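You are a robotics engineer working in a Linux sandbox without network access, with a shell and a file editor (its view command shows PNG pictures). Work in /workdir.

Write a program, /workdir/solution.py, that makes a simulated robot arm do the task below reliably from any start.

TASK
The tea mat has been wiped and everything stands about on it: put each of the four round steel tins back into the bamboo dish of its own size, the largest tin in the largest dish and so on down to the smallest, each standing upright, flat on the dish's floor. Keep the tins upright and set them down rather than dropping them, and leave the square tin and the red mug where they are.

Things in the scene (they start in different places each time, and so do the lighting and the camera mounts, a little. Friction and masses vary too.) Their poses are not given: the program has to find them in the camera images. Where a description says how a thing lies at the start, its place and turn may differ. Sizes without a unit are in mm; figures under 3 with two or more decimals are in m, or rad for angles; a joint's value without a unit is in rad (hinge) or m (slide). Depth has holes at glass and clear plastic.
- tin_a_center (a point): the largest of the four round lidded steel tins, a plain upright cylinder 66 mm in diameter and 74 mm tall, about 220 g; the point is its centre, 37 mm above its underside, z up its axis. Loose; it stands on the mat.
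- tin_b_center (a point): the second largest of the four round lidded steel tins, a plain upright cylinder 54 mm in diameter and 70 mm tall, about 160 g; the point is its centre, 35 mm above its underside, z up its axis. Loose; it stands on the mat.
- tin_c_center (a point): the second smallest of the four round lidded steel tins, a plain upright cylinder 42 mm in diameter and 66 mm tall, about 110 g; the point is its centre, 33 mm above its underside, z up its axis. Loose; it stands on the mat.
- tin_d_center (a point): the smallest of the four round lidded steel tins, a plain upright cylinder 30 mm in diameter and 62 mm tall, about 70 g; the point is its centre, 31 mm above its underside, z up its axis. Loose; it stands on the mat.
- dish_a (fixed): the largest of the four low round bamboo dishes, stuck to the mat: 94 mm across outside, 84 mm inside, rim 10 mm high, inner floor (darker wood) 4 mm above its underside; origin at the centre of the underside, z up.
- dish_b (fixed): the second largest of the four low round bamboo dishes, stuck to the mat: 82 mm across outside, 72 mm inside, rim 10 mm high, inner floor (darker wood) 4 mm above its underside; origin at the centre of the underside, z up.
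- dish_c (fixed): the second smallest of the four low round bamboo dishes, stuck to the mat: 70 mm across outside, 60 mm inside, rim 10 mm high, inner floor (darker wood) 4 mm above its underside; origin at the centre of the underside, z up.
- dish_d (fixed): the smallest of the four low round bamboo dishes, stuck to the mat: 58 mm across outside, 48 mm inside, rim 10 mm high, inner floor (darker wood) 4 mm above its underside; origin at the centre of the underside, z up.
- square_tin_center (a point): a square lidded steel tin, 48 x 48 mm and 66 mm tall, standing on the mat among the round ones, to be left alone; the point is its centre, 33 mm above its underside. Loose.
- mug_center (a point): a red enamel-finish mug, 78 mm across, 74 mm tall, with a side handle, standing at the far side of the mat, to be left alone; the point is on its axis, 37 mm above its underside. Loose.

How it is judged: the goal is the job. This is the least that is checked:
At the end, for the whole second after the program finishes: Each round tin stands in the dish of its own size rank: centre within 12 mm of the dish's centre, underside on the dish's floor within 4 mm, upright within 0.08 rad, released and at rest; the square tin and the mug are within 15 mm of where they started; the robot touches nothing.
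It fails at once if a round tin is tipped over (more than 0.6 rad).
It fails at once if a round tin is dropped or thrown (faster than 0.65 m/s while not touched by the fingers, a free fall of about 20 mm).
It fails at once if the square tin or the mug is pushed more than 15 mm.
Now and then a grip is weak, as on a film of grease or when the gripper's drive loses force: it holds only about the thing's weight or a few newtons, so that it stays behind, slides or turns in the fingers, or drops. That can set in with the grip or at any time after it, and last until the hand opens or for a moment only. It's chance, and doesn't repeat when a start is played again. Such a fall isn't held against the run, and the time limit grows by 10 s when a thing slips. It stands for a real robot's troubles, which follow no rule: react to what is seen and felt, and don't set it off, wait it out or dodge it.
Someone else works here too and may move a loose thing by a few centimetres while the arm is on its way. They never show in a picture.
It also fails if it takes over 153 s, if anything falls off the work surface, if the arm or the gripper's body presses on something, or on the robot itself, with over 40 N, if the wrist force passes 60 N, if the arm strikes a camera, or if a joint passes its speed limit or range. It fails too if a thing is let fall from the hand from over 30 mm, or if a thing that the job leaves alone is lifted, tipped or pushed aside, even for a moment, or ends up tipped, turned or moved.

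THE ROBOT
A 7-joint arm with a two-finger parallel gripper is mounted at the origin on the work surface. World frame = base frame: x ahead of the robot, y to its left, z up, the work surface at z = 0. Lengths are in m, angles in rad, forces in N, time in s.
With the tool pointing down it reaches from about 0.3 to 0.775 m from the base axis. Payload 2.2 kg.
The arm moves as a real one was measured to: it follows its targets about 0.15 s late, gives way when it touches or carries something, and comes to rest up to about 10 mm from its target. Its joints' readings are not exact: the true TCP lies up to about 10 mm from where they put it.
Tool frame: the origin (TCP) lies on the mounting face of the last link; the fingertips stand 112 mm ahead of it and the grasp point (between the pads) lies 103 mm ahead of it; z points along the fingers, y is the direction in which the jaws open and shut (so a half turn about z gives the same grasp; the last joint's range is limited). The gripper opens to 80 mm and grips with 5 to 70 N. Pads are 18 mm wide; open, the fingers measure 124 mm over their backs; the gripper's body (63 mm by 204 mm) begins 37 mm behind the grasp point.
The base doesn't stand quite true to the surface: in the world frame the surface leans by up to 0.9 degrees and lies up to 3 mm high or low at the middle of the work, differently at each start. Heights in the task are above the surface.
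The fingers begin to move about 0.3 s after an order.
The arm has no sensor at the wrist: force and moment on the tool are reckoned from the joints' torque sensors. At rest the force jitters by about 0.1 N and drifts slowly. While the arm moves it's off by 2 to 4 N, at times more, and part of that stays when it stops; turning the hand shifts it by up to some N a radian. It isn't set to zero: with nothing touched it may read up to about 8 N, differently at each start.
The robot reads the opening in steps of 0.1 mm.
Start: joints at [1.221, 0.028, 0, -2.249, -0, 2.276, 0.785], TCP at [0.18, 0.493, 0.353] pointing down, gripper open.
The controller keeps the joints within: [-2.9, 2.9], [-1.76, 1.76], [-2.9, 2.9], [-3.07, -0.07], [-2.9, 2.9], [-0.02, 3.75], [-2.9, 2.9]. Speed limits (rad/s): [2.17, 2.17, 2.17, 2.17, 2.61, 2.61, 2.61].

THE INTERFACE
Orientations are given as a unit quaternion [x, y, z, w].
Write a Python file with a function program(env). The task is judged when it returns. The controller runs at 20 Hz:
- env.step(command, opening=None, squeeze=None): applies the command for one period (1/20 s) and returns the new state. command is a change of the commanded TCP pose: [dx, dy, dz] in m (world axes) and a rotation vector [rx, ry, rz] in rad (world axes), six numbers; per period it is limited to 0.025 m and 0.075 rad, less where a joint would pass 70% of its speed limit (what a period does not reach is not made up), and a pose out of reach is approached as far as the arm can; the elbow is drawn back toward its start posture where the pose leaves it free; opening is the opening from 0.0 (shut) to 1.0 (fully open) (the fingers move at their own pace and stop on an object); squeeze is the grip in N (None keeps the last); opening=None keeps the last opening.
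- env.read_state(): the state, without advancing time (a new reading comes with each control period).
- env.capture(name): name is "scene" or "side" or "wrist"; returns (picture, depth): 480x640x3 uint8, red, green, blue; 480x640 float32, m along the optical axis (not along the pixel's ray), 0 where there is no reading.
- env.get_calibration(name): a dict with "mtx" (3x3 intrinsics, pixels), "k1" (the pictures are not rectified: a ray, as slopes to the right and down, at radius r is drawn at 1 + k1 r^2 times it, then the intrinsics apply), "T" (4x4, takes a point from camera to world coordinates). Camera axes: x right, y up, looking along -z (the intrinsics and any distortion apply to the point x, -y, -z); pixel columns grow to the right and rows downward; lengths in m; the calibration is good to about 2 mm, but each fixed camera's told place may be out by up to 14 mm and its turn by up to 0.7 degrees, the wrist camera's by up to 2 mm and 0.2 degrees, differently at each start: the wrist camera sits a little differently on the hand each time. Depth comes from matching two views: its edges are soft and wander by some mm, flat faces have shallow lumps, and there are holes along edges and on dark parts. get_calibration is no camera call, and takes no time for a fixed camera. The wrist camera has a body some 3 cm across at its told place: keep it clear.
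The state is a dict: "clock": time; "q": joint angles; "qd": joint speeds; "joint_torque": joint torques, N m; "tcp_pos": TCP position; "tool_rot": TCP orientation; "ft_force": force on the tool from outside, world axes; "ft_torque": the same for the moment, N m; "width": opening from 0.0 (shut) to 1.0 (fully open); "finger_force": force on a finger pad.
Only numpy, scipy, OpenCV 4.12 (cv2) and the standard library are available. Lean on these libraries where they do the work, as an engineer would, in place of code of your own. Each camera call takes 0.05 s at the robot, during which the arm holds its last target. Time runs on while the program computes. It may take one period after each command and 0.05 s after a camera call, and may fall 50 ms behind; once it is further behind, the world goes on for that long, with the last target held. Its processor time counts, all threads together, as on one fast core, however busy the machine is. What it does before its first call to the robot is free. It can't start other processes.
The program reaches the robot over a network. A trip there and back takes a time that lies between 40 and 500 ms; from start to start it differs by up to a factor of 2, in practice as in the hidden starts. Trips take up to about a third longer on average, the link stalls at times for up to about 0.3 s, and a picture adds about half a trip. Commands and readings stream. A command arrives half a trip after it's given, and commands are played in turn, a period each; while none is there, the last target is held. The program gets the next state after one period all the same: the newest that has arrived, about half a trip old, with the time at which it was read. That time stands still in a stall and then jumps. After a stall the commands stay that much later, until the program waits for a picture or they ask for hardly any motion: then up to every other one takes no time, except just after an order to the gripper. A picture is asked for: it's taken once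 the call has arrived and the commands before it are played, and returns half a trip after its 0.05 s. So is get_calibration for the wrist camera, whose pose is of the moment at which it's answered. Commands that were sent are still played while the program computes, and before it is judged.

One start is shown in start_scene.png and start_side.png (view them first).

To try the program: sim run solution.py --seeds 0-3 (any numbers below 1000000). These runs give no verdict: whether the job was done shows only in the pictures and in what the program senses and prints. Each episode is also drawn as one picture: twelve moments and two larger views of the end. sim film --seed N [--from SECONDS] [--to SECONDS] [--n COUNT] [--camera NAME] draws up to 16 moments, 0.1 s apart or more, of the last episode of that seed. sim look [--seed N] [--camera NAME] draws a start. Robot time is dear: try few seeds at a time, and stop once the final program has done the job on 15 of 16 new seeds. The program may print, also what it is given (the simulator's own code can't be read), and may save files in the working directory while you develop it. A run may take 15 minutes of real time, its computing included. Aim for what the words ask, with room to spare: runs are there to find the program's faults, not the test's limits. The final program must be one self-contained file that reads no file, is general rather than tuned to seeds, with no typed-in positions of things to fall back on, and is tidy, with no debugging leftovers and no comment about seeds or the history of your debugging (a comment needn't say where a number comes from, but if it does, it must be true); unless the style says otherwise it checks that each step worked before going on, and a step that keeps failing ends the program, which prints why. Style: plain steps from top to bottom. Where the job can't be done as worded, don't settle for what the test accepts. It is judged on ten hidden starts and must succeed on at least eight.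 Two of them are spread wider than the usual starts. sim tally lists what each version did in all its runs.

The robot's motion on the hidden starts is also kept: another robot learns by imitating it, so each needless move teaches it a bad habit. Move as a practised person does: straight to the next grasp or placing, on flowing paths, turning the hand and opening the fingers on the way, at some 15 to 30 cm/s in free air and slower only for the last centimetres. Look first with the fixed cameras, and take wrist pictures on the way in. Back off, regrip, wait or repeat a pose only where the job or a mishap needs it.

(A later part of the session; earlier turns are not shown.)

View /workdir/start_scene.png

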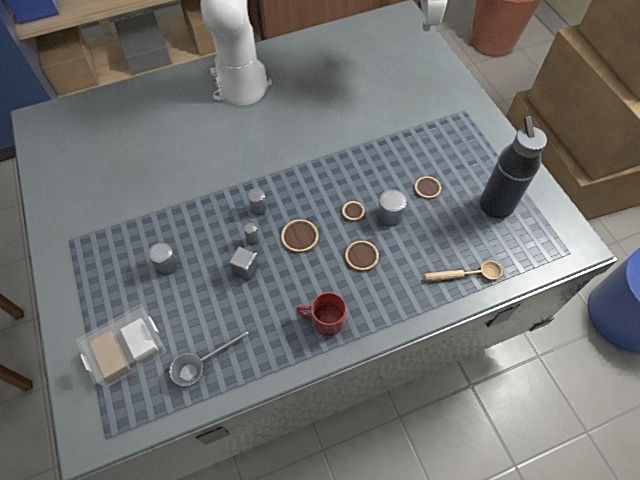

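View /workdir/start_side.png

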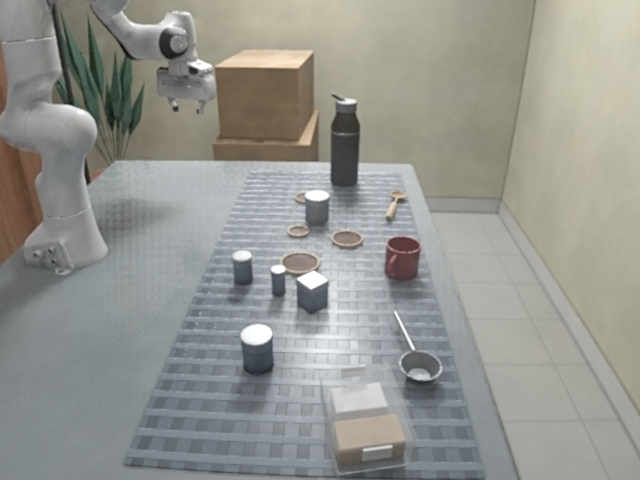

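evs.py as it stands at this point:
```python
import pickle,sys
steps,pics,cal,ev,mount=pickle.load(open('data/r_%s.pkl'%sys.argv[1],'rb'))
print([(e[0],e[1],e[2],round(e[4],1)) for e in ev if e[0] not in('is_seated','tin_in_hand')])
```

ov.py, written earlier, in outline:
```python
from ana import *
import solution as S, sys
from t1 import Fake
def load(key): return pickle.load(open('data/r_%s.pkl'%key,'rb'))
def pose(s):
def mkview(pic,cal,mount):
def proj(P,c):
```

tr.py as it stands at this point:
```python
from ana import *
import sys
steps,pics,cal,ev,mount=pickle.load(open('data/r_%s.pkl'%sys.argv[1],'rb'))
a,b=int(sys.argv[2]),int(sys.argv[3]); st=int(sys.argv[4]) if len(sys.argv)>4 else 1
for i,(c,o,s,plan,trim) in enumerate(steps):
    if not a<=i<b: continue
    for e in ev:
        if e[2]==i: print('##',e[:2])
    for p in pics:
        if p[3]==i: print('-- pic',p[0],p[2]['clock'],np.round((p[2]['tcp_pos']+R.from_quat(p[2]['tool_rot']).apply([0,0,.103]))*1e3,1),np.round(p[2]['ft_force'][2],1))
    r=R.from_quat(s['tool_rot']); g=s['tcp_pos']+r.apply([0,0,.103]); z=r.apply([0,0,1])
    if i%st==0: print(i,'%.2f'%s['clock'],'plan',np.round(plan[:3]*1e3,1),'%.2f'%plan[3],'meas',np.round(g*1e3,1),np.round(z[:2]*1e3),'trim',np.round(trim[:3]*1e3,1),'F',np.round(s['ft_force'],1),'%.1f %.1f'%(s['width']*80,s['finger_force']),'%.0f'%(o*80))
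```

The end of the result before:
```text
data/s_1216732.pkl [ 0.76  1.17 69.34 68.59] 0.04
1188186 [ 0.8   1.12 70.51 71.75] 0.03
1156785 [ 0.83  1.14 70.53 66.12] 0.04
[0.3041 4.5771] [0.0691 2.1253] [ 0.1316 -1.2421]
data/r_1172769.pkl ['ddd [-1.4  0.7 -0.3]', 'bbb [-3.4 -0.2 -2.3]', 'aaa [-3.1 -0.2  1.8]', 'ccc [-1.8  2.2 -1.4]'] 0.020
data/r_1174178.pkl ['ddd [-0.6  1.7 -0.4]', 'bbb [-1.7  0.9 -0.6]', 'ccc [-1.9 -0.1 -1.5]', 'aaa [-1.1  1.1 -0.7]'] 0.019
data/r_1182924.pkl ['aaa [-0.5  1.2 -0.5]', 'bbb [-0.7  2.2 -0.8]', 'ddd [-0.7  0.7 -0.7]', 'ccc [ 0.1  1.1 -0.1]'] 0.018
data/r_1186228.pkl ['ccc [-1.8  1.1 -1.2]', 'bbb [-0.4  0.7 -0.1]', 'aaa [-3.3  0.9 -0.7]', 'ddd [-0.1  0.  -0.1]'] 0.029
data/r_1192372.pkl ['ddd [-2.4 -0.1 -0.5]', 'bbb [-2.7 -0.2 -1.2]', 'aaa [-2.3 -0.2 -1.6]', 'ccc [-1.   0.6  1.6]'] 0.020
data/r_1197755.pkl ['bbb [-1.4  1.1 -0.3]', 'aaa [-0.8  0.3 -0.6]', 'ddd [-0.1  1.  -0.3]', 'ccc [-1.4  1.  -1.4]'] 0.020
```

```bash
cd /workdir; cat solution.py rec.txt > dev.py; sim run dev.py --seeds 6-11 | grep -v "held\|seated? False\|stands in its\|drawn"
```

```text
seed 6: ran (35.98 s, 0.12 s of it while the program computed)
  peaks (forces smoothed over 0.04 s; joint_speed as a share of its limit): {'wrist_N': 6.85, 'joint_speed': 0.49}
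  printed:
    3.4 d at [444.7, 153.1, 75.6] off [3.0, 3.4] yaw 0.86 room [38.0]
       grasp err [0.1, 0.4, -0.0, 0.9, -0.0, -0.4] gap 29.1
       seated? True [0.1, -0.3, 0.3] tilt 0.008 F 1.1
    11.8 c at [594.9, -212.7, 79.2] off [-8.9, -2.0] yaw 0.05 room [30.0]
       grasp err [-0.8, 0.2, 0.7, -0.8, -0.0, 6.3] gap 41.2
       seated? True [-1.0, -1.4, 0.4] tilt 0.003 F 0.5
    19.7 b at [588.2, -74.9, 83.4] off [-0.3, 1.4] yaw -0.15 room [61.5]
       grasp err [0.4, 0.3, 0.0, 2.3, 3.0, -0.8] gap 53.1
       seated? True [0.1, -0.2, 0.7] tilt 0.004 F 1.0
    27.1 a at [462.8, -14.4, 86.9] off [-9.7, 6.4] yaw 0.01 room [46.0]
       grasp err [1.0, 0.2, -0.7, 1.0, 1.9, -0.9] gap 65.1
       seated? True [-0.9, -0.2, 0.9] tilt 0.006 F 1.7
    done: all four tins stand in their dishes
    key 1188186 lag 7 weak []
seed 7: ran (42.95 s, 0.21 s of it while the program computed)
  peaks (forces smoothed over 0.04 s; joint_speed as a share of its limit): {'wrist_N': 12.48, 'joint_speed': 0.58}
  printed:
    2.7 a at [402.8, 250.2, 85.9] off [8.2, -3.9] yaw 0.95 room [141.9]
       grasp err [0.3, 0.4, -0.4, -0.6, 0.9, 0.6] gap 65.1
       seated? True [1.0, -0.5, 0.5] tilt 0.004 F 1.5
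    9.7 d at [526.3, -78.2, 71.5] off [-3.2, -4.7] yaw -0.14 room [19.1]
       grasp err [0.5, 0.3, -0.0, -15.3, -2.8, -0.1] gap 29.1
    the grip on tin d went weak; gripping anew
       seated? True [-0.2, -1.2, 0.2] tilt 0.000 F 0.9
    20.8 c at [627.5, -336.1, 76.0] off [-5.5, 0.4] yaw -0.97 room [22.0]
       grasp err [-0.9, 2.1, 0.5, -6.0, 8.9, 7.4] gap 41.2
    the grip on tin c went weak; gripping anew
       seated? True [0.4, -1.3, 0.2] tilt 0.014 F 0.9
    33.1 b at [640.2, -50.0, 82.4] off [-6.3, 0.7] yaw 0.21 room [22.6]
       grasp err [0.7, 1.0, 0.2, 1.2, 8.1, -1.9] gap 53.1
       seated? True [-0.0, 1.8, 0.3] tilt 0.019 F 0.9
    done: all four tins stand in their dishes
    key 1156785 lag 7 weak [(186, 11.6, 5.6), (377, 22.6, 13.3)]
seed 8: ran (37.23 s, 0.12 s of it while the program computed)
  peaks (forces smoothed over 0.04 s; joint_speed as a share of its limit): {'wrist_N': 10.34, 'joint_speed': 0.53}; upsets: ['tin_a was moved 16 mm at 2.5 s']
  printed:
    3.8 a at [539.6, 205.4, 83.2] off [-6.5, 25.4] yaw 0.54 room [30.5]
       grasp err [-0.2, 0.5, 0.7, 11.3, 5.5, -0.8] gap 65.1
       seated? True [-1.0, -1.3, 0.5] tilt 0.017 F 2.0
    11.2 b at [583.1, 24.0, 79.0] off [-6.3, -1.5] yaw 0.26 room [51.6]
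       grasp err [0.1, -0.0, -0.0, -2.4, -1.8, -3.7] gap 53.1
       seated? True [0.6, -0.8, 0.7] tilt 0.003 F 1.8
    19.3 d at [660.3, -184.9, 73.3] off [-1.7, -1.3] yaw -0.12 room [38.0]
       grasp err [-1.4, 0.8, 1.0, -0.2, -0.7, 10.0] gap 29.1
       seated? True [-0.4, -0.9, 0.1] tilt 0.017 F 2.0
    27.8 c at [566.1, -306.5, 76.7] off [-4.1, 1.9] yaw -0.59 room [27.0]
       grasp err [-0.5, 0.1, 0.5, -1.3, 2.2, 3.4] gap 41.2
       seated? True [0.9, 0.1, 0.4] tilt 0.006 F 1.9
    done: all four tins stand in their dishes
    key 1216121 lag 7 weak []
seed 9: ran (42.29 s, 0.14 s of it while the program computed)
  peaks (forces smoothed over 0.04 s; joint_speed as a share of its limit): {'wrist_N': 7.87, 'joint_speed': 0.59}; upsets: ['tin_a was moved 22 mm at 2.5 s']
  printed:
    7.5 d at [404.9, 191.3, 70.7] off [6.1, -7.0] yaw 0.28 room [22.0]
       grasp err [-1.1, 0.4, 1.9, -24.7, -0.3, -4.6] gap 29.1
       seated? True [-4.5, -0.2, 0.1] tilt 0.019 F -1.7
    16.0 a at [486.4, 158.5, 82.3] off [-20.3, -5.5] yaw 0.30 room [47.6]
       grasp err [1.1, 0.5, -0.9, -1.4, 1.7, -2.0] gap 65.1
       seated? True [0.4, -0.2, 0.6] tilt 0.012 F -2.1
    24.4 b at [511.6, -404.9, 83.5] off [-11.3, -3.0] yaw -0.26 room [50.0]
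       grasp err [1.1, 0.7, -0.1, -13.0, 5.2, -4.7] gap 53.1
       seated? True [-1.0, -0.9, 0.6] tilt 0.003 F -0.6
    32.4 c at [526.7, -5.1, 75.6] off [-8.2, 2.2] yaw -0.19 room [22.0]
       grasp err [0.2, 0.1, -0.1, 3.1, 2.9, 0.4] gap 41.2
       seated? True [-1.2, -1.3, -0.0] tilt 0.017 F 6.9
       seated? True [-1.3, -1.2, 0.0] tilt 0.019 F 0.0
    done: all four tins stand in their dishes
    key 1186357 lag 7 weak []
seed 10: ran (36.3 s, 0.06 s of it while the program computed)
  peaks (forces smoothed over 0.04 s; joint_speed as a share of its limit): {'wrist_N': 8.89, 'joint_speed': 0.4}
  printed:
    3.4 b at [456.8, 122.1, 81.1] off [-7.4, -9.2] yaw 0.25 room [22.0]
       grasp err [0.1, 0.6, 0.1, -3.4, -0.1, -0.6] gap 53.1
       seated? True [0.4, 1.2, 0.5] tilt 0.016 F 2.1
    11.6 c at [697.7, -84.9, 77.0] off [-4.3, 4.1] yaw 0.18 room [23.6]
       grasp err [-0.5, -1.9, 0.1, 3.1, 4.2, 4.4] gap 41.2
       seated? True [-0.8, 0.1, 0.1] tilt 0.002 F 3.1
    19.2 d at [499.6, -378.9, 72.2] off [-6.5, -0.6] yaw -0.33 room [24.5]
       grasp err [0.3, 0.6, 0.2, -7.1, 0.9, -0.0] gap 29.1
       seated? True [-0.1, -0.3, 0.0] tilt 0.006 F 2.9
    27.0 a at [538.7, 72.3, 85.2] off [-7.1, 5.5] yaw -0.06 room [45.0]
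       grasp err [0.6, 0.0, -0.3, 9.9, 1.5, -0.0] gap 65.1
       seated? True [0.3, 0.5, 0.3] tilt 0.017 F 9.7
       seated? True [0.6, 0.6, 0.3] tilt 0.017 F 2.6
    done: all four tins stand in their dishes
    key 1187020 lag 7 weak []
seed 11: ran (40.18 s, 0.08 s of it while the program computed)
  peaks (forces smoothed over 0.04 s; joint_speed as a share of its limit): {'wrist_N': 6.19, 'joint_speed': 0.52}
  printed:
    4.5 d at [428.8, -178.9, 65.7] off [6.1, 5.1] yaw 0.52 room [38.0]
       grasp err [-0.1, 0.9, 1.2, 3.1, 1.8, -2.9] gap 29.1
       seated? True [0.0, -2.2, 0.3] tilt 0.004 F 0.1
    12.9 a at [491.1, -50.6, 78.4] off [-7.3, -1.5] yaw 0.20 room [30.5]
       grasp err [0.5, 0.3, 0.1, -3.2, -0.5, -2.4] gap 65.1
       seated? True [-1.0, -0.8, 0.4] tilt 0.023 F 1.8
       seated? True [-0.8, -0.7, 0.3] tilt 0.019 F -2.5
    21.3 b at [572.7, -101.6, 77.1] off [-3.7, -0.2] yaw 0.59 room [24.9]
       grasp err [0.9, 0.9, -0.2, -0.6, 4.9, -1.3] gap 53.1
       seated? True [-2.1, -1.4, 0.3] tilt 0.010 F -2.1
    30.3 c at [496.6, -289.4, 73.6] off [-15.6, -7.5] yaw 0.03 room [49.8]
       grasp err [0.6, 0.6, -0.0, -5.1, 0.6, 0.0] gap 41.2
       seated? True [1.3, -1.0, 0.5] tilt 0.019 F -2.1
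    done: all four tins stand in their dishes
    key 1159154 lag 8 weak [(354, 23.5, 20.7)]
6 run
```

```bash
cd /workdir; for k in 1186357 1187020 1159154 1156785; do python3 evs.py $k; done; cat > wp.py <<'E'
from ov import *
steps,pics,cal,ev,mount=load(sys.argv[1]); ims=[];hs=[]
for i in map(int,sys.argv[2:]):
    pic=pics[i]; v,c=mkview(pic,cal,mount); print(i,pic[0],pic[2]['clock'],pic[2]['tcp_pos'])
    for l in (S.lids_from_close(v) if pic[0]=='wrist' else S.lids_from_afar(v)): print('   ',l.name,l.centre,l.axis,'%.1f %.1f'%(l.diameter*1e3,l.height*1e3))
    P=cloud(pic[1][1],c);h=P[...,2]-v.mat.z(P)
    col=cv2.applyColorMap(np.clip((h+.01)/.1*255,0,255).astype(np.uint8),cv2.COLORMAP_TURBO); col[pic[1][1]==0]=0
    ims.append(pic[1][0][...,::-1]);hs.append(col)
cv2.imwrite('pics/wp.png',np.vstack([np.hstack(ims),np.hstack(hs)]))
E
python3 wp.py 1186357 1 2 3
```

View /workdir/pics/wp.png

```text
[('reach_over', ['d'], 0, 0.6), ('search_for', ['d'], 42, 3.2), ('grasp', ['d'], 92, 7.5), ('carry', ['d'], 117, 9.2), ('set_down', ['d'], 159, 11.3), ('let_go', ['d'], 185, 13.1), ('reach_over', ['a'], 190, 13.8), ('grasp', ['a'], 225, 16.0), ('carry', ['a'], 248, 17.6), ('set_down', ['a'], 295, 19.9), ('let_go', ['a'], 317, 21.5), ('reach_over', ['b'], 322, 22.2), ('grasp', ['b'], 357, 24.4), ('carry', ['b'], 381, 26.1), ('set_down', ['b'], 421, 28.1), ('let_go', ['b'], 445, 29.7), ('reach_over', ['c'], 449, 30.4), ('grasp', ['c'], 480, 32.4), ('carry', ['c'], 504, 34.1), ('set_down', ['c'], 532, 35.5), ('let_go', ['c'], 570, 38.5)]
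[('reach_over', ['b'], 0, 0.6), ('grasp', ['b'], 49, 3.4), ('carry', ['b'], 74, 5.1), ('set_down', ['b'], 118, 7.3), ('let_go', ['b'], 142, 8.9), ('reach_over', ['c'], 147, 9.5), ('grasp', ['c'], 180, 11.6), ('carry', ['c'], 204, 13.2), ('set_down', ['c'], 244, 15.2), ('let_go', ['c'], 266, 16.7), ('reach_over', ['d'], 271, 17.3), ('grasp', ['d'], 299, 19.2), ('carry', ['d'], 324, 20.8), ('set_down', ['d'], 368, 23.0), ('let_go', ['d'], 389, 24.5), ('reach_over', ['a'], 394, 25.1), ('grasp', ['a'], 424, 27.0), ('carry', ['a'], 445, 28.5), ('set_down', ['a'], 474, 30.0), ('let_go', ['a'], 511, 32.6)]
[('reach_over', ['d'], 0, 0.7), ('grasp', ['d'], 67, 4.5), ('carry', ['d'], 93, 6.2), ('set_down', ['d'], 137, 8.4), ('let_go', ['d'], 160, 10.1), ('reach_over', ['a'], 164, 10.7), ('grasp', ['a'], 199, 12.9), ('carry', ['a'], 219, 14.4), ('set_down', ['a'], 246, 15.8), ('let_go', ['a'], 284, 18.6), ('reach_over', ['b'], 288, 19.2), ('grasp', ['b'], 320, 21.3), ('carry', ['b'], 343, 22.9), ('set_down', ['b'], 384, 24.9), ('let_go', ['b'], 406, 26.5), ('reach_over', ['c'], 410, 27.2), ('grasp', ['c'], 463, 30.3), ('carry', ['c'], 489, 32.1), ('set_down', ['c'], 542, 34.7), ('let_go', ['c'], 565, 36.3)]
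[('reach_over', ['a'], 0, 0.5), ('grasp', ['a'], 39, 2.7), ('carry', ['a'], 62, 4.2), ('set_down', ['a'], 91, 5.6), ('let_go', ['a'], 113, 7.0), ('reach_over', ['d'], 119, 7.6), ('grasp', ['d'], 154, 9.7), ('carry', ['d'], 179, 11.2), ('carry', ['d'], 253, 14.9), ('set_down', ['d'], 286, 16.6), ('let_go', ['d'], 309, 18.2), ('reach_over', ['c'], 315, 18.9), ('grasp', ['c'], 348, 20.8), ('carry', ['c'], 374, 22.4), ('carry', ['c'], 430, 25.2), ('set_down', ['c'], 489, 28.1), ('let_go', ['c'], 521, 30.1), ('reach_over', ['b'], 527, 30.6), ('grasp', ['b'], 569, 33.1), ('carry', ['b'], 594, 34.6), ('set_down', ['b'], 668, 38.3), ('let_go', ['b'], 687, 39.5)]
1 wrist 3.1917 [0.399  0.1995 0.2285]
    None [0.4067 0.1907 0.0711] [-0.0108  0.0024  0.9999] 30.3 62.8
    a [0.4863 0.1599 0.084 ] [-0.0131  0.0047  0.9999] 65.3 74.7
2 scene 3.6583 [0.3989 0.1996 0.2284]
    None [ 0.51   -0.3842  0.0744] [0. 0. 1.] 53.5 71.9
    None [0.5239 0.0046 0.0701] [0. 0. 1.] 43.4 66.5
    None [ 0.5924 -0.0647  0.0706] [0. 0. 1.] 49.4 67.4
3 wrist 5.4083 [0.2958 0.1482 0.3079]
    None [0.4057 0.1895 0.072 ] [0.0124 0.0036 0.9999] 27.8 63.4
```

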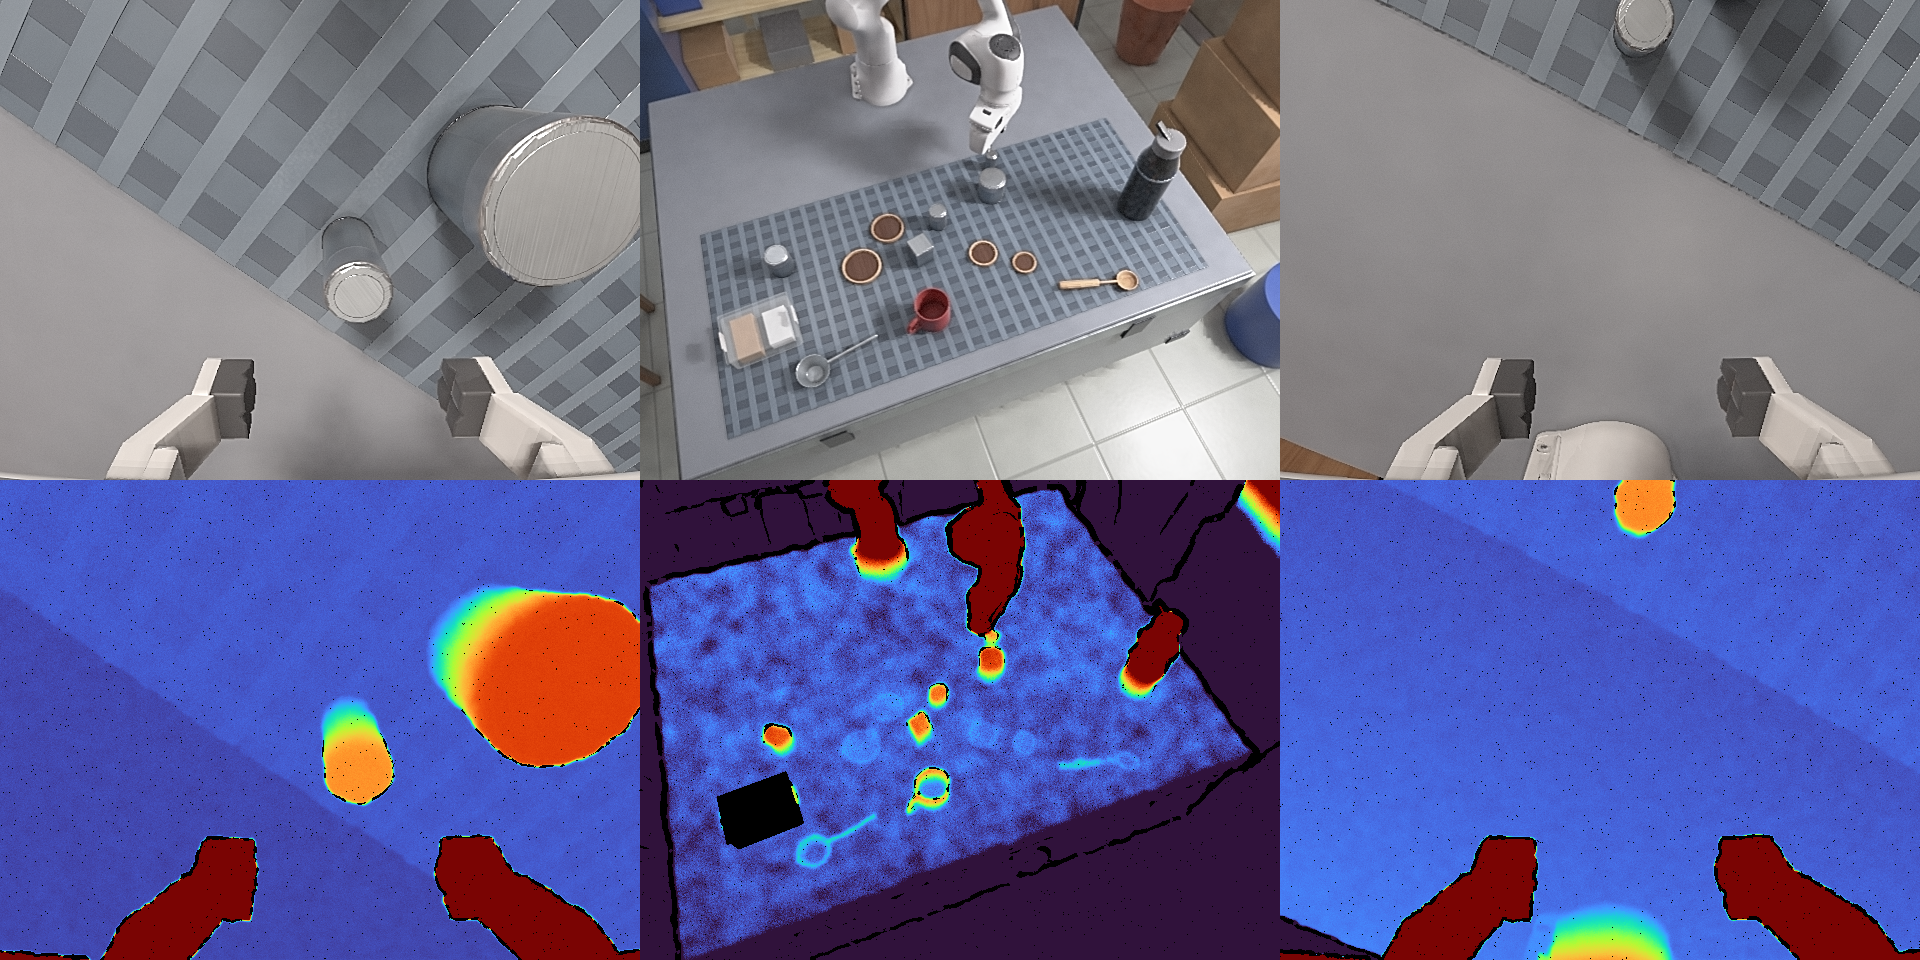

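```bash
cd /workdir; python3 tr.py 1187020 474 513 | cut -c1-170;python3 tr.py 1159154 258 286 | cut -c1-170; python3 tr.py 1156785 184 256 2 | cut -c1-170; python3 tr.py 1159154 350 386 2| cut -c1-170;  python3 tr.py 1156785 594 690 3| cut -c1-170
```

```text
## ('set_down', ['a'])
474 30.01 plan [507.3 226.   92.1] 0.16 meas [500.1 229.4 102.1] [-0.  9.] trim [0. 0. 0.] F [0.5 5.8 0.8] 65.1 35.0 0
475 30.07 plan [507.3 226.   92.1] 0.16 meas [500.9 228.3  96.4] [-2.  8.] trim [0. 0. 0.] F [ 1.   5.2 -0.4] 65.1 35.0 0
## ('tin_in_hand', ['a'])
## ('is_seated', [])
-- pic wrist 30.4833 [506.2 226.6  87.7] 0.2
476 30.52 plan [506.3 226.6  87.6] 0.16 meas [506.2 226.7  87.7] [3. 7.] trim [ 1.1 -0.6  4.4] F [ 1.8  4.6 -0. ] 65.1 35.0 0
477 30.58 plan [506.7 226.6  87.4] 0.16 meas [506.1 226.7  87.6] [3. 7.] trim [ 1.1 -0.6  4.4] F [1.9 4.4 0.2] 65.1 35.0 0
478 30.63 plan [507.5 226.5  86.7] 0.16 meas [506.2 226.6  87.6] [3. 7.] trim [ 1.1 -0.6  4.4] F [1.7 4.6 0. ] 65.1 35.0 0
479 30.68 plan [508.8 226.5  85.4] 0.16 meas [506.2 226.5  87.6] [3. 7.] trim [ 1.1 -0.6  4.4] F [ 1.5  4.5 -0.1] 65.1 35.0 0
480 30.73 plan [510.2 226.4  83.3] 0.16 meas [506.3 226.3  87.6] [3. 7.] trim [ 1.1 -0.6  4.4] F [1.4 4.5 0.1] 65.1 35.0 0
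481 30.77 plan [511.5 226.4  80.7] 0.16 meas [506.3 226.3  87.6] [3. 7.] trim [ 1.1 -0.6  4.4] F [1.5 4.6 0. ] 65.1 35.0 0
482 30.83 plan [512.4 226.4  77.8] 0.16 meas [506.3 226.2  87.6] [3. 7.] trim [ 1.1 -0.6  4.4] F [1.6 4.7 0.1] 65.1 35.0 0
483 30.88 plan [512.8 226.4  74.9] 0.16 meas [506.3 226.2  87.6] [3. 6.] trim [ 1.1 -0.6  4.4] F [1.6 4.6 0.3] 65.1 35.0 0
484 30.92 plan [512.8 226.4  72.3] 0.16 meas [506.4 226.1  87.6] [3. 6.] trim [ 1.1 -0.6  4.4] F [1.3 4.9 0.1] 65.1 35.0 0
485 30.98 plan [512.8 226.4  70.2] 0.16 meas [507.  226.   87.7] [6. 6.] trim [ 1.1 -0.6  4.4] F [1.  5.  0.6] 65.1 35.0 0
486 31.02 plan [512.8 226.4  68.6] 0.16 meas [507.7 225.9  87.7] [9. 7.] trim [ 1.1 -0.6  4.4] F [1.2 4.9 1.2] 65.1 35.0 0
487 31.07 plan [512.8 226.4  67.5] 0.16 meas [508.9 225.8  87.2] [14.  8.] trim [ 1.1 -0.6  4.4] F [0.9 5.6 1.3] 65.1 35.0 0
488 31.13 plan [512.8 226.4  66.8] 0.16 meas [510.  225.6  85.5] [19.  9.] trim [ 1.1 -0.6  4.4] F [1.4 5.9 1.5] 65.1 35.0 0
489 31.18 plan [512.8 226.4  66.5] 0.16 meas [510.6 225.4  83.1] [23. 10.] trim [ 1.1 -0.6  4.4] F [1.8 5.5 1. ] 65.1 35.0 0
490 31.23 plan [512.8 226.4  66.4] 0.16 meas [510.9 225.2  80.7] [25. 10.] trim [ 1.1 -0.6  4.4] F [1.5 5.2 0.6] 65.1 35.0 0
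491 31.27 plan [512.8 226.4  66.4] 0.16 meas [510.8 225.1  77.3] [26. 11.] trim [ 1.1 -0.6  4.4] F [ 1.4  5.3 -0.6] 65.1 35.0 0
492 31.32 plan [512.8 226.4  66.4] 0.16 meas [510.6 225.   73.9] [27. 11.] trim [ 1.1 -0.6  4.4] F [ 1.6  5.1 -0.7] 65.1 35.0 0
493 31.38 plan [512.8 226.4  66.4] 0.16 meas [510.4 225.   70.5] [28. 11.] trim [ 1.1 -0.6  4.4] F [ 2.1  5.5 -1. ] 65.1 35.0 0
494 31.43 plan [512.8 226.4  66.4] 0.16 meas [510.3 225.   68.7] [28. 11.] trim [ 1.1 -0.6  4.4] F [ 1.8  5.  -0.8] 65.1 35.0 0
495 31.47 plan [512.8 226.4  66.4] 0.16 meas [511.  225.3  68.3] [30. 11.] trim [ 1.1 -0.6  4.4] F [1.5 5.1 2. ] 65.1 35.0 0
496 31.53 plan [512.8 226.4  66.4] 0.16 meas [511.7 225.5  68.8] [32. 11.] trim [ 1.1 -0.6  4.4] F [ 1.3  4.8 -0.8] 65.1 35.0 0
497 31.57 plan [512.8 226.4  65.6] 0.16 meas [511.9 225.6  68.9] [32. 11.] trim [ 1.1 -0.6  4.4] F [ 1.1  5.  -1. ] 65.1 35.0 0
498 31.62 plan [512.8 226.4  64.8] 0.16 meas [511.8 225.5  68.8] [33. 10.] trim [ 1.1 -0.6  4.4] F [ 1.   5.2 -0.4] 65.1 35.0 0
499 31.68 plan [512.8 226.4  64. ] 0.16 meas [511.8 225.6  68.8] [33. 10.] trim [ 1.1 -0.6  4.4] F [ 1.   5.3 -0.2] 65.1 35.0 0
500 31.73 plan [512.8 226.4  63.2] 0.16 meas [511.9 225.6  68.8] [33.  9.] trim [ 1.1 -0.6  4.4] F [ 0.9  5.3 -0.1] 65.1 35.0 0
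501 31.78 plan [512.8 226.4  62.4] 0.16 meas [511.8 225.6  68.7] [34.  9.] trim [ 1.1 -0.6  4.4] F [1.1 5.2 0. ] 65.1 35.0 0
502 31.82 plan [512.8 226.4  61.6] 0.16 meas [511.9 225.7  68.8] [34.  8.] trim [ 1.1 -0.6  4.4] F [1.  5.3 0.1] 65.1 35.0 0
503 31.88 plan [512.8 226.4  60.8] 0.16 meas [511.9 225.7  68.7] [34.  8.] trim [ 1.1 -0.6  4.4] F [1.2 5.4 0.3] 65.1 35.0 0
504 31.89 plan [512.8 226.4  60. ] 0.16 meas [511.9 225.7  68.7] [34.  8.] trim [ 1.1 -0.6  4.4] F [1.2 5.5 0.4] 65.1 35.0 0
505 31.98 plan [512.8 226.4  59.2] 0.16 meas [511.9 225.7  68.7] [35.  7.] trim [ 1.1 -0.6  4.4] F [1.4 5.4 1.2] 65.1 35.0 0
506 32.03 plan [512.8 226.4  58.4] 0.16 meas [512.  225.8  68.6] [36.  7.] trim [ 1.1 -0.6  4.4] F [1.4 5.5 2. ] 65.1 35.0 0
507 32.08 plan [512.8 226.4  57.6] 0.16 meas [512.1 225.8  68.5] [36.  7.] trim [ 1.1 -0.6  4.4] F [1.2 5.4 2.8] 65.1 35.0 0
508 32.13 plan [512.8 226.4  56.8] 0.16 meas [512.2 225.8  68.5] [37.  7.] trim [ 1.1 -0.6  4.4] F [1.  5.4 3.6] 65.1 35.0 0
509 32.17 plan [512.8 226.4  56.8] 0.16 meas [512.2 225.8  68.4] [37.  6.] trim [ 1.1 -0.6  4.4] F [1.  5.2 4.1] 65.1 35.0 0
510 32.23 plan [512.8 226.4  56.8] 0.16 meas [512.2 225.9  68.4] [37.  6.] trim [ 1.1 -0.6  4.4] F [0.8 5.2 4.9] 65.1 35.0 0
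## ('tin_in_hand', ['a'])
## ('is_seated', [])
## ('let_go', ['a'])
-- pic wrist 32.6417 [512.4 226.   68.3] 9.7
511 32.68 plan [512.4 226.   68.3] 0.16 meas [512.5 226.   68.3] [40.  4.] trim [ 1.5 -0.2 -7.1] F [-1.3  4.5  9.9] 65.1 35.0 80
## ('tin_in_hand', ['a'])
-- pic wrist 33.125 [512.5 226.   68.3] 10.1
512 33.19 plan [512.4 226.   68.3] 0.16 meas [512.4 226.   68.3] [40.  4.] trim [ 1.5 -0.2 -7.1] F [-1.5  4.4 10.2] 65.1 35.0 80
258 16.87 plan [582.2  47.4  61.9] 0.15 meas [575.2  49.4  81.3] [22. -7.] trim [ 0.6 -2.   4.9] F [-3.2  2.5 -4.4] 65.1 35.0 0
259 16.92 plan [582.2  47.4  60.6] 0.15 meas [575.9  49.3  81.4] [26. -7.] trim [ 0.6 -2.   4.9] F [-3.3  2.5 -4. ] 65.1 35.0 0
260 16.97 plan [582.2  47.4  59.8] 0.15 meas [576.8  49.   80.9] [31. -8.] trim [ 0.6 -2.   4.9] F [-2.8  2.3 -3.9] 65.1 35.0 0
261 17.02 plan [582.2  47.4  59.4] 0.15 meas [577.7  48.6  79.7] [36. -8.] trim [ 0.6 -2.   4.9] F [-2.7  2.3 -3.5] 65.1 35.0 0
262 17.07 plan [582.2  47.4  59.2] 0.15 meas [578.4  48.1  77.5] [40. -9.] trim [ 0.6 -2.   4.9] F [-3.3  1.8 -3.3] 65.1 35.0 0
263 17.12 plan [582.2  47.4  59.2] 0.15 meas [578.7  47.6  74. ] [ 43. -10.] trim [ 0.6 -2.   4.9] F [-3.  1. -4.] 65.1 35.0 0
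264 17.17 plan [582.2  47.4  59.2] 0.15 meas [578.6  47.3  71.1] [ 44. -11.] trim [ 0.6 -2.   4.9] F [-3.2 -0.2 -4. ] 65.1 35.0 0
265 17.23 plan [582.2  47.4  59.2] 0.15 meas [578.4  47.2  67. ] [ 45. -11.] trim [ 0.6 -2.   4.9] F [-3.2  0.6 -4.5] 65.1 35.0 0
266 17.27 plan [582.2  47.4  59.2] 0.15 meas [578.4  47.2  64.1] [ 46. -11.] trim [ 0.6 -2.   4.9] F [-3.9  0.9 -5. ] 65.1 35.0 0
267 17.32 plan [582.2  47.4  59.2] 0.15 meas [578.6  47.1  61.9] [ 46. -12.] trim [ 0.6 -2.   4.9] F [-4.6  0.9 -3.4] 65.1 35.0 0
268 17.38 plan [582.2  47.4  59.2] 0.15 meas [579.4  47.2  61.3] [ 48. -12.] trim [ 0.6 -2.   4.9] F [-3.7  0.8 -4.7] 65.1 35.0 0
269 17.42 plan [582.2  47.4  59.2] 0.15 meas [579.9  47.3  61.3] [ 49. -12.] trim [ 0.6 -2.   4.9] F [-3.5  0.7 -5.1] 65.1 35.0 0
270 17.48 plan [582.2  47.4  58.4] 0.15 meas [580.2  47.3  61.4] [ 50. -12.] trim [ 0.6 -2.   4.9] F [-3.5  0.8 -5.5] 65.1 35.0 0
271 17.52 plan [582.2  47.4  57.6] 0.15 meas [580.3  47.3  61.5] [ 50. -12.] trim [ 0.6 -2.   4.9] F [-3.5  0.7 -5.5] 65.1 35.0 0
272 17.57 plan [582.2  47.4  56.8] 0.15 meas [580.3  47.3  61.5] [ 50. -12.] trim [ 0.6 -2.   4.9] F [-3.5  0.8 -5.7] 65.1 35.0 0
273 17.61 plan [582.2  47.4  56. ] 0.15 meas [580.3  47.3  61.5] [ 50. -12.] trim [ 0.6 -2.   4.9] F [-3.4  0.8 -5.6] 65.1 35.0 0
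274 17.67 plan [582.2  47.4  55.2] 0.15 meas [580.3  47.3  61.5] [ 50. -12.] trim [ 0.6 -2.   4.9] F [-3.4  0.8 -5.7] 65.1 35.0 0
275 17.73 plan [582.2  47.4  54.4] 0.15 meas [580.3  47.3  61.5] [ 50. -12.] trim [ 0.6 -2.   4.9] F [-3.4  0.8 -5.7] 65.1 35.0 0
276 17.77 plan [582.2  47.4  53.6] 0.15 meas [580.3  47.3  61.5] [ 50. -12.] trim [ 0.6 -2.   4.9] F [-3.5  0.9 -5.7] 65.1 35.0 0
277 17.82 plan [582.2  47.4  52.8] 0.15 meas [580.3  47.3  61.4] [ 50. -12.] trim [ 0.6 -2.   4.9] F [-3.4  0.8 -5.6] 65.1 35.0 0
278 17.87 plan [582.2  47.4  52. ] 0.15 meas [580.2  47.3  61.2] [ 50. -12.] trim [ 0.6 -2.   4.9] F [-3.8  0.6 -2.7] 65.1 35.0 0
279 17.93 plan [582.2  47.4  51.2] 0.15 meas [580.3  47.3  61.2] [ 50. -12.] trim [ 0.6 -2.   4.9] F [-3.9  0.7 -3.3] 65.1 35.0 0
280 17.97 plan [582.2  47.4  50.4] 0.15 meas [580.3  47.3  61.2] [ 50. -12.] trim [ 0.6 -2.   4.9] F [-3.9  0.7 -2.9] 65.1 35.0 0
281 18.02 plan [582.2  47.4  49.6] 0.15 meas [580.3  47.3  61.2] [ 50. -12.] trim [ 0.6 -2.   4.9] F [-3.9  0.6 -2.3] 65.1 35.0 0
282 18.07 plan [582.2  47.4  49.6] 0.15 meas [580.4  47.3  61.2] [ 50. -12.] trim [ 0.6 -2.   4.9] F [-4.   0.6 -1.5] 65.1 35.0 0
283 18.12 plan [582.2  47.4  49.6] 0.15 meas [580.4  47.3  61.1] [ 51. -12.] trim [ 0.6 -2.   4.9] F [-4.3  0.7 -0.6] 65.1 35.0 0
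## ('tin_in_hand', ['a'])
## ('is_seated', [])
## ('let_go', ['a'])
-- pic wrist 18.575 [581.2  47.4  59.8] 1.8
284 18.63 plan [581.2  47.4  59.8] 0.15 meas [581.2  47.4  59.7] [ 56. -11.] trim [ 1.5 -2.  -5.3] F [-4.2  2.   1.8] 65.1 35.0 80
## ('tin_in_hand', ['a'])
-- pic wrist 19.0833 [581.2  47.4  59.7] 1.8
285 19.14 plan [581.2  47.4  59.8] 0.15 meas [581.2  47.4  59.7] [ 56. -11.] trim [ 1.5 -2.  -5.3] F [-4.2  1.9  1.8] 65.1 35.0 80
184 11.37 plan [526.7 -78.1  84.8] -0.16 meas [527.  -77.7  57.5] [25.  2.] trim [0. 0. 0.] F [ 0.3 -4.1  2.7] 29.1 35.0 0
186 11.63 plan [526.2 -80.1 106.3] -0.16 meas [527.  -77.6  57.3] [25.  5.] trim [0. 0. 0.] F [ 1.5 -4.9  1.1] 29.6 5.6 0
188 11.74 plan [525.8 -81.8 120.2] -0.16 meas [527.  -77.6  57.3] [25.  6.] trim [0. 0. 0.] F [ 1.4 -4.9  1. ] 29.6 5.6 0
190 11.83 plan [525.7 -82.1 123. ] -0.16 meas [527.  -77.6  57.4] [26.  6.] trim [0. 0. 0.] F [ 1.3 -4.8 -0.3] 29.6 5.6 0
192 11.93 plan [525.7 -82.1 123. ] -0.16 meas [528.1 -77.6  59.7] [29.  6.] trim [0. 0. 0.] F [ 1.2 -5.1 -2.1] 29.6 5.6 0
194 12.03 plan [525.7 -82.1 123. ] -0.16 meas [530.5 -76.9  71.2] [33.  9.] trim [0. 0. 0.] F [ 1.5 -4.6 -3.5] 29.1 35.0 0
196 12.14 plan [525.7 -82.1 123. ] -0.16 meas [533.4 -77.   93.7] [37. 13.] trim [0. 0. 0.] F [ 1.3 -3.8 -1.7] 29.1 35.0 0
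198 12.24 plan [525.7 -82.  122. ] -0.16 meas [533.4 -78.8 115.8] [38. 17.] trim [0. 0. 0.] F [ 2.6 -4.   0.7] 29.1 35.0 0
200 12.34 plan [525.8 -81.6 116.6] -0.16 meas [529.7 -80.2 127. ] [35. 20.] trim [0. 0. 0.] F [ 0.8 -4.6  0.9] 29.1 35.0 0
202 12.44 plan [526.  -80.8 105.4] -0.16 meas [525.4 -80.4 126.6] [29. 20.] trim [0. 0. 0.] F [ 0.3 -4.6 -0.7] 29.1 35.0 0
204 12.53 plan [526.3 -79.7  91.6] -0.16 meas [522.5 -80.1 124.4] [23. 20.] trim [0. 0. 0.] F [-0.1 -4.4 -0.3] 29.1 35.0 0
206 12.63 plan [526.5 -78.8  78.4] -0.16 meas [521.9 -80.  123.9] [22. 19.] trim [0. 0. 0.] F [ 0.5 -3.8  0. ] 29.1 35.0 0
208 12.74 plan [526.7 -78.1  68.4] -0.16 meas [521.8 -79.6 123.7] [21. 19.] trim [0. 0. 0.] F [ 0.7 -3.4  0.6] 29.1 35.0 0
210 12.83 plan [526.7 -77.9  62.8] -0.16 meas [521.7 -79.3 121. ] [21. 19.] trim [0. 0. 0.] F [ 0.6 -3.6  1. ] 29.1 35.0 0
212 12.94 plan [526.7 -77.9  60.2] -0.16 meas [522. -79. 111.] [22. 17.] trim [0. 0. 0.] F [-0.3 -3.3  1.6] 29.1 35.0 0
214 13.03 plan [526.7 -77.9  59.4] -0.16 meas [521.4 -78.2  97.4] [21. 14.] trim [0. 0. 0.] F [-0.5 -3.4  1. ] 29.1 35.0 0
216 13.14 plan [526.7 -77.9  59.4] -0.16 meas [521.  -77.2  80.1] [19. 11.] trim [0. 0. 0.] F [-0.2 -4.4  0.3] 29.1 35.0 60
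218 13.23 plan [526.7 -77.9  59.4] -0.16 meas [521.7 -76.6  68.4] [19.  9.] trim [0. 0. 0.] F [ 0.4 -4.1 -0.8] 29.1 35.0 60
220 13.34 plan [526.7 -77.9  59.4] -0.16 meas [524.2 -76.7  62.1] [23.  8.] trim [0. 0. 0.] F [ 0.6 -4.7  0.6] 29.1 35.0 60
222 13.44 plan [526.7 -77.9  59.4] -0.16 meas [525.5 -76.9  62. ] [25.  9.] trim [0. 0. 0.] F [-1.2 -3.7  6. ] 29.1 35.0 60
224 13.54 plan [526.7 -77.9  59.4] -0.16 meas [525.7 -76.9  62. ] [26. 10.] trim [0. 0. 0.] F [-0.7 -4.2  4.6] 29.1 35.0 60
226 13.64 plan [526.7 -77.9  59.4] -0.16 meas [525.7 -77.   62. ] [26. 10.] trim [0. 0. 0.] F [-0.8 -4.2  4.9] 29.1 35.0 60
228 13.74 plan [526.7 -77.9  59.4] -0.16 meas [525.8 -77.   62. ] [26. 11.] trim [0. 0. 0.] F [-0.9 -4.4  4.8] 29.1 35.0 60
230 13.83 plan [526.7 -77.9  59.4] -0.16 meas [525.7 -76.9  61.6] [26. 12.] trim [0. 0. 0.] F [ 0.4 -4.4  1.5] 33.1 0.0 60
232 13.94 plan [526.7 -77.9  59.4] -0.16 meas [525.3 -76.8  60.2] [25. 12.] trim [0. 0. 0.] F [ 0.3 -4.6  0.8] 43.1 0.0 0
234 14.04 plan [526.7 -77.9  59.4] -0.16 meas [525.2 -76.7  59.3] [25. 13.] trim [0. 0. 0.] F [ 0.8 -4.3  0.6] 53.0 0.0 0
236 14.13 plan [526.7 -77.9  59.4] -0.16 meas [525.3 -76.6  59.2] [26. 13.] trim [0. 0. 0.] F [ 0.7 -4.6  0.6] 58.9 0.0 0
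238 14.24 plan [526.7 -77.9  59.4] -0.16 meas [525.4 -76.6  59.3] [26. 14.] trim [0. 0. 0.] F [ 0.4 -4.7  0.6] 59.8 0.0 0
240 14.34 plan [526.7 -77.9  59.4] -0.16 meas [525.4 -76.6  59.3] [26. 14.] trim [0. 0. 0.] F [ 0.5 -4.8  0.7] 60.0 0.0 0
242 14.43 plan [526.7 -77.9  59.4] -0.16 meas [525.4 -76.6  59.3] [26. 14.] trim [0. 0. 0.] F [ 0.4 -4.8  0.6] 60.0 0.0 0
244 14.54 plan [526.7 -77.9  59.4] -0.16 meas [525.4 -76.6  59.3] [26. 14.] trim [0. 0. 0.] F [ 0.4 -4.8  0.6] 60.0 0.0 0
246 14.64 plan [526.7 -77.9  59.4] -0.16 meas [525.4 -76.6  59.3] [26. 14.] trim [0. 0. 0.] F [ 0.4 -4.8  0.5] 55.3 0.0 0
248 14.74 plan [526.7 -77.9  59.4] -0.16 meas [525.5 -76.6  59.3] [26. 14.] trim [0. 0. 0.] F [ 0.4 -4.8  0.5] 46.0 0.0 0
250 14.83 plan [526.7 -77.9  59.4] -0.16 meas [525.4 -76.6  59.2] [26. 14.] trim [0. 0. 0.] F [ 0.4 -4.9  0.5] 37.0 0.0 0
252 14.94 plan [526.7 -77.9  59.4] -0.16 meas [525.5 -76.7  59.3] [26. 14.] trim [0. 0. 0.] F [ 0.5 -4.8  0.8] 29.1 35.0 0
## ('carry', ['d'])
254 15.03 plan [526.7 -77.9  60.8] -0.16 meas [525.5 -76.6  59.3] [26. 14.] trim [0. 0. 0.] F [ 0.3 -4.8  0.8] 29.1 35.0 0
350 23.30 plan [574.4 -98.6 100.7] 0.60 meas [ 574.1 -101.3   54.8] [ 29. -16.] trim [0. 0. 0.] F [-1.9  1.2 -1.8] 53.1 35.0 0
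352 23.40 plan [577.6 -85.3 119.6] 0.59 meas [ 574.1 -101.3   54.9] [ 29. -16.] trim [0. 0. 0.] F [-1.9  1.4 -3.2] 53.1 35.0 0
354 23.50 plan [582.2 -65.8 137.7] 0.58 meas [ 575.  -101.4   57.3] [ 32. -17.] trim [0. 0. 0.] F [-2.5  1.4 -5. ] 53.3 20.7 0
356 23.59 plan [587.5 -43.9 152.4] 0.57 meas [ 576.6 -101.7   67.1] [ 34. -17.] trim [0. 0. 0.] F [-1.9  1.8 -6.2] 53.1 35.0 0
358 23.69 plan [593.3 -19.3 159.5] 0.56 meas [ 579.2 -100.6   87. ] [ 36. -16.] trim [0. 0. 0.] F [-2.3  0.3 -4.3] 53.1 35.0 0
360 23.79 plan [599.7   7.4 160.5] 0.54 meas [582.1 -92.  110.4] [ 37. -13.] trim [0. 0. 0.] F [-3.  -1.4 -3.4] 53.1 35.0 0
362 23.89 plan [606.2  34.6 160.2] 0.53 meas [584.9 -72.8 131.6] [37. -9.] trim [0. 0. 0.] F [-2.6 -0.7 -3.3] 53.1 35.0 0
364 24.00 plan [612.7  61.8 159.8] 0.51 meas [587.6 -44.4 149.6] [37. -4.] trim [0. 0. 0.] F [-2.9  1.2 -2. ] 53.1 35.0 0
366 24.09 plan [619.2  88.8 158.9] 0.49 meas [590.1 -19.6 159. ] [36. -1.] trim [0. 0. 0.] F [-3.4  1.  -2.5] 53.1 35.0 0
368 24.20 plan [624.9 113.1 153.1] 0.48 meas [594.1   9.  162.9] [35.  1.] trim [0. 0. 0.] F [-3.   1.3 -2.5] 53.1 35.0 0
370 24.29 plan [629.5 132.  137.9] 0.47 meas [598.8  33.2 162.9] [34.  2.] trim [0. 0. 0.] F [-3.9  0.7 -2.2] 53.1 35.0 0
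372 24.39 plan [632.5 144.9 117.1] 0.46 meas [605.1  60.  161. ] [33.  2.] trim [0. 0. 0.] F [-3.2  1.1 -3. ] 53.1 35.0 0
374 24.49 plan [634.1 151.5  99.2] 0.46 meas [611.5  86.9 159.2] [31.  2.] trim [0. 0. 0.] F [-3.   1.4 -1.8] 53.1 35.0 0
376 24.59 plan [634.5 153.2  88. ] 0.46 meas [617.4 112.1 155.8] [32.  2.] trim [0. 0. 0.] F [-1.6  1.4 -2. ] 53.1 35.0 0
378 24.69 plan [634.5 153.3  82.6] 0.46 meas [620.7 132.5 145.5] [28.  0.] trim [0. 0. 0.] F [-4.   1.3 -1.5] 53.1 35.0 0
380 24.80 plan [634.5 153.3  80.8] 0.46 meas [622.5 147.2 124.4] [18. -2.] trim [0. 0. 0.] F [-2.9  1.2 -3.2] 53.1 35.0 0
382 24.89 plan [634.5 153.3  80.5] 0.46 meas [624.5 153.8 103.2] [14. -3.] trim [0. 0. 0.] F [-2.6  2.1 -5.2] 53.1 35.0 0
## ('set_down', ['b'])
384 25.00 plan [634.5 153.3  80.5] 0.46 meas [627.6 155.2  83.6] [13. -4.] trim [0. 0. 0.] F [-2.6  1.3 -4.8] 53.1 35.0 0
## ('carry', ['b'])
594 34.65 plan [641.1 -49.6  62. ] 0.22 meas [641.3 -49.1  60.6] [29.  7.] trim [0. 0. 0.] F [ 0.1 -3.8  0.3] 53.1 35.0 0
597 34.79 plan [641.1 -49.6  71. ] 0.22 meas [641.3 -49.1  60.6] [29.  7.] trim [0. 0. 0.] F [ 0.1 -3.7  0.7] 53.1 35.0 0
600 34.94 plan [640.7 -47.   95.8] 0.21 meas [641.3 -49.2  60.7] [30.  8.] trim [0. 0. 0.] F [-0.2 -3.9  0.6] 53.1 35.0 0
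603 35.10 plan [637.  -26.2 118.1] 0.14 meas [642.3 -49.3  63.5] [33.  8.] trim [0. 0. 0.] F [ 0.2 -4.7 -2.7] 53.1 35.0 0
606 35.25 plan [630.4  10.6 134.5] 0.02 meas [645.  -48.5  84.3] [36.  9.] trim [0. 0. 0.] F [ 0.5 -5.1 -2.5] 53.1 35.0 0
609 35.40 plan [623.6  48.9 150.3] -0.10 meas [644.5 -31.4 114.3] [35. 15.] trim [0. 0. 0.] F [ 1.2 -7.4  0.1] 53.1 35.0 0
612 35.54 plan [616.8  87.2 166.1] -0.23 meas [637.2   8.5 131.8] [29. 19.] trim [0. 0. 0.] F [ 1.  -5.3 -0.8] 53.1 35.0 0
615 35.69 plan [610.  125.5 182. ] -0.35 meas [628.1  52.8 144.5] [26. 15.] trim [0. 0. 0.] F [-0.1 -3.9 -1.5] 53.1 35.0 0
618 35.85 plan [603.2 163.8 197.8] -0.48 meas [620.2  91.3 160.7] [27. 11.] trim [0. 0. 0.] F [-0.5 -5.6 -1.4] 53.1 35.0 0
621 36.00 plan [596.4 202.1 213.6] -0.61 meas [612.2 128.4 177.6] [28. 10.] trim [0. 0. 0.] F [ 0.2 -4.6 -2. ] 53.1 35.0 0
624 36.15 plan [589.6 240.4 229.4] -0.73 meas [601.9 166.7 193.3] [29. 10.] trim [0. 0. 0.] F [ 0.5 -5.1 -0.4] 53.1 35.0 0
627 36.30 plan [582.8 278.7 245.3] -0.86 meas [592.9 204.5 209.4] [30. 12.] trim [0. 0. 0.] F [-0.3 -5.   0.3] 53.1 35.0 0
630 36.45 plan [576.  317.  261.1] -0.98 meas [585.  242.1 225.5] [30. 13.] trim [0. 0. 0.] F [-0.9 -5.4 -0.1] 53.1 35.0 0
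633 36.60 plan [570.1 350.1 271.9] -1.09 meas [576.6 279.3 242.3] [29. 15.] trim [0. 0. 0.] F [-0.8 -5.5 -2.3] 53.1 35.0 0
636 36.75 plan [568.  362.1 262.4] -1.13 meas [567.7 316.2 261.5] [29. 17.] trim [0. 0. 0.] F [-0.7 -5.4 -0.8] 53.1 35.0 0
639 36.89 plan [567.9 362.5 241.8] -1.13 meas [561.8 348.4 273.7] [26. 17.] trim [0. 0. 0.] F [-2.3 -4.5  0.9] 53.1 35.0 0
642 37.05 plan [567.9 362.5 220.8] -1.13 meas [560.3 364.6 264.5] [19. 10.] trim [0. 0. 0.] F [-1.8 -3.8  0.7] 53.1 35.0 0
645 37.19 plan [567.9 362.5 199.8] -1.13 meas [564.3 362.2 241.8] [ 9. -1.] trim [0. 0. 0.] F [ 0.1 -5.2 -1. ] 53.1 35.0 0
648 37.35 plan [567.9 362.5 178.8] -1.13 meas [567.8 361.8 217.8] [ 7. -4.] trim [0. 0. 0.] F [ 0.1 -4.4  0.4] 53.1 35.0 0
651 37.50 plan [567.9 362.5 157.8] -1.13 meas [567.9 362.1 197.6] [ 6. -4.] trim [0. 0. 0.] F [-1.8 -2.8 -0.6] 53.1 35.0 0
654 37.65 plan [567.9 362.5 136.8] -1.13 meas [567.4 361.8 177.4] [ 6. -4.] trim [0. 0. 0.] F [-0.7 -4.4 -1.8] 53.1 35.0 0
657 37.80 plan [567.9 362.5 115.8] -1.13 meas [567.  361.6 156.4] [ 6. -4.] trim [0. 0. 0.] F [-0.6 -3.4 -1.2] 53.1 35.0 0
660 37.95 plan [567.9 362.5  97.5] -1.13 meas [566.8 361.4 135.4] [ 7. -4.] trim [0. 0. 0.] F [-0.8 -3.8 -1.2] 53.1 35.0 0
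663 38.10 plan [567.9 362.5  88.7] -1.13 meas [566.5 361.3 114.7] [ 7. -3.] trim [0. 0. 0.] F [-1.1 -3.4 -0.7] 53.1 35.0 0
666 38.25 plan [567.9 362.5  87. ] -1.13 meas [566.1 361.1  95.5] [ 8. -3.] trim [0. 0. 0.] F [-1.2 -3.4 -0.8] 53.1 35.0 0
## ('set_down', ['b'])
669 38.40 plan [567.9 362.5  87. ] -1.13 meas [566.  361.   84.4] [10. -2.] trim [0. 0. 0.] F [-1.9 -4.1 -0.9] 53.1 35.0 0
## ('tin_in_hand', ['b'])
## ('is_seated', [])
-- pic wrist 38.6917 [566.9 361.7  83.9] -0.6
672 38.85 plan [568.1 361.   83.5] -1.12 meas [566.9 361.6  83.9] [13.  1.] trim [1.  0.8 3.1] F [-1.7 -4.3 -0.6] 53.1 35.0 0
675 39.00 plan [571.2 359.3  79.1] -1.12 meas [566.9 361.6  83.9] [13.  1.] trim [1.  0.8 3.1] F [-1.7 -4.3 -0.5] 53.1 35.0 0
678 39.14 plan [572.  358.8  71.6] -1.12 meas [567.7 361.9  84.2] [16.  3.] trim [1.  0.8 3.1] F [-1.6 -4.2 -0.4] 53.1 35.0 0
681 39.30 plan [572.  358.8  67.5] -1.12 meas [570.6 360.7  82.4] [26.  5.] trim [1.  0.8 3.1] F [-2.2 -4.4 -0.6] 53.1 35.0 0
684 39.45 plan [572.  358.8  66.9] -1.12 meas [571.4 359.3  74.1] [30.  5.] trim [1.  0.8 3.1] F [-1.2 -4.1 -0.7] 53.1 35.0 0
## ('let_go', ['b'])
687 39.59 plan [572.  358.8  66.9] -1.12 meas [571.7 359.4  69.9] [33.  6.] trim [1.  0.8 3.1] F [-1.8 -4.2 -0.4] 53.1 35.0 80
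## ('tin_in_hand', ['b'])
-- pic wrist 39.9083 [571.7 359.6  69.8] 0.7
```

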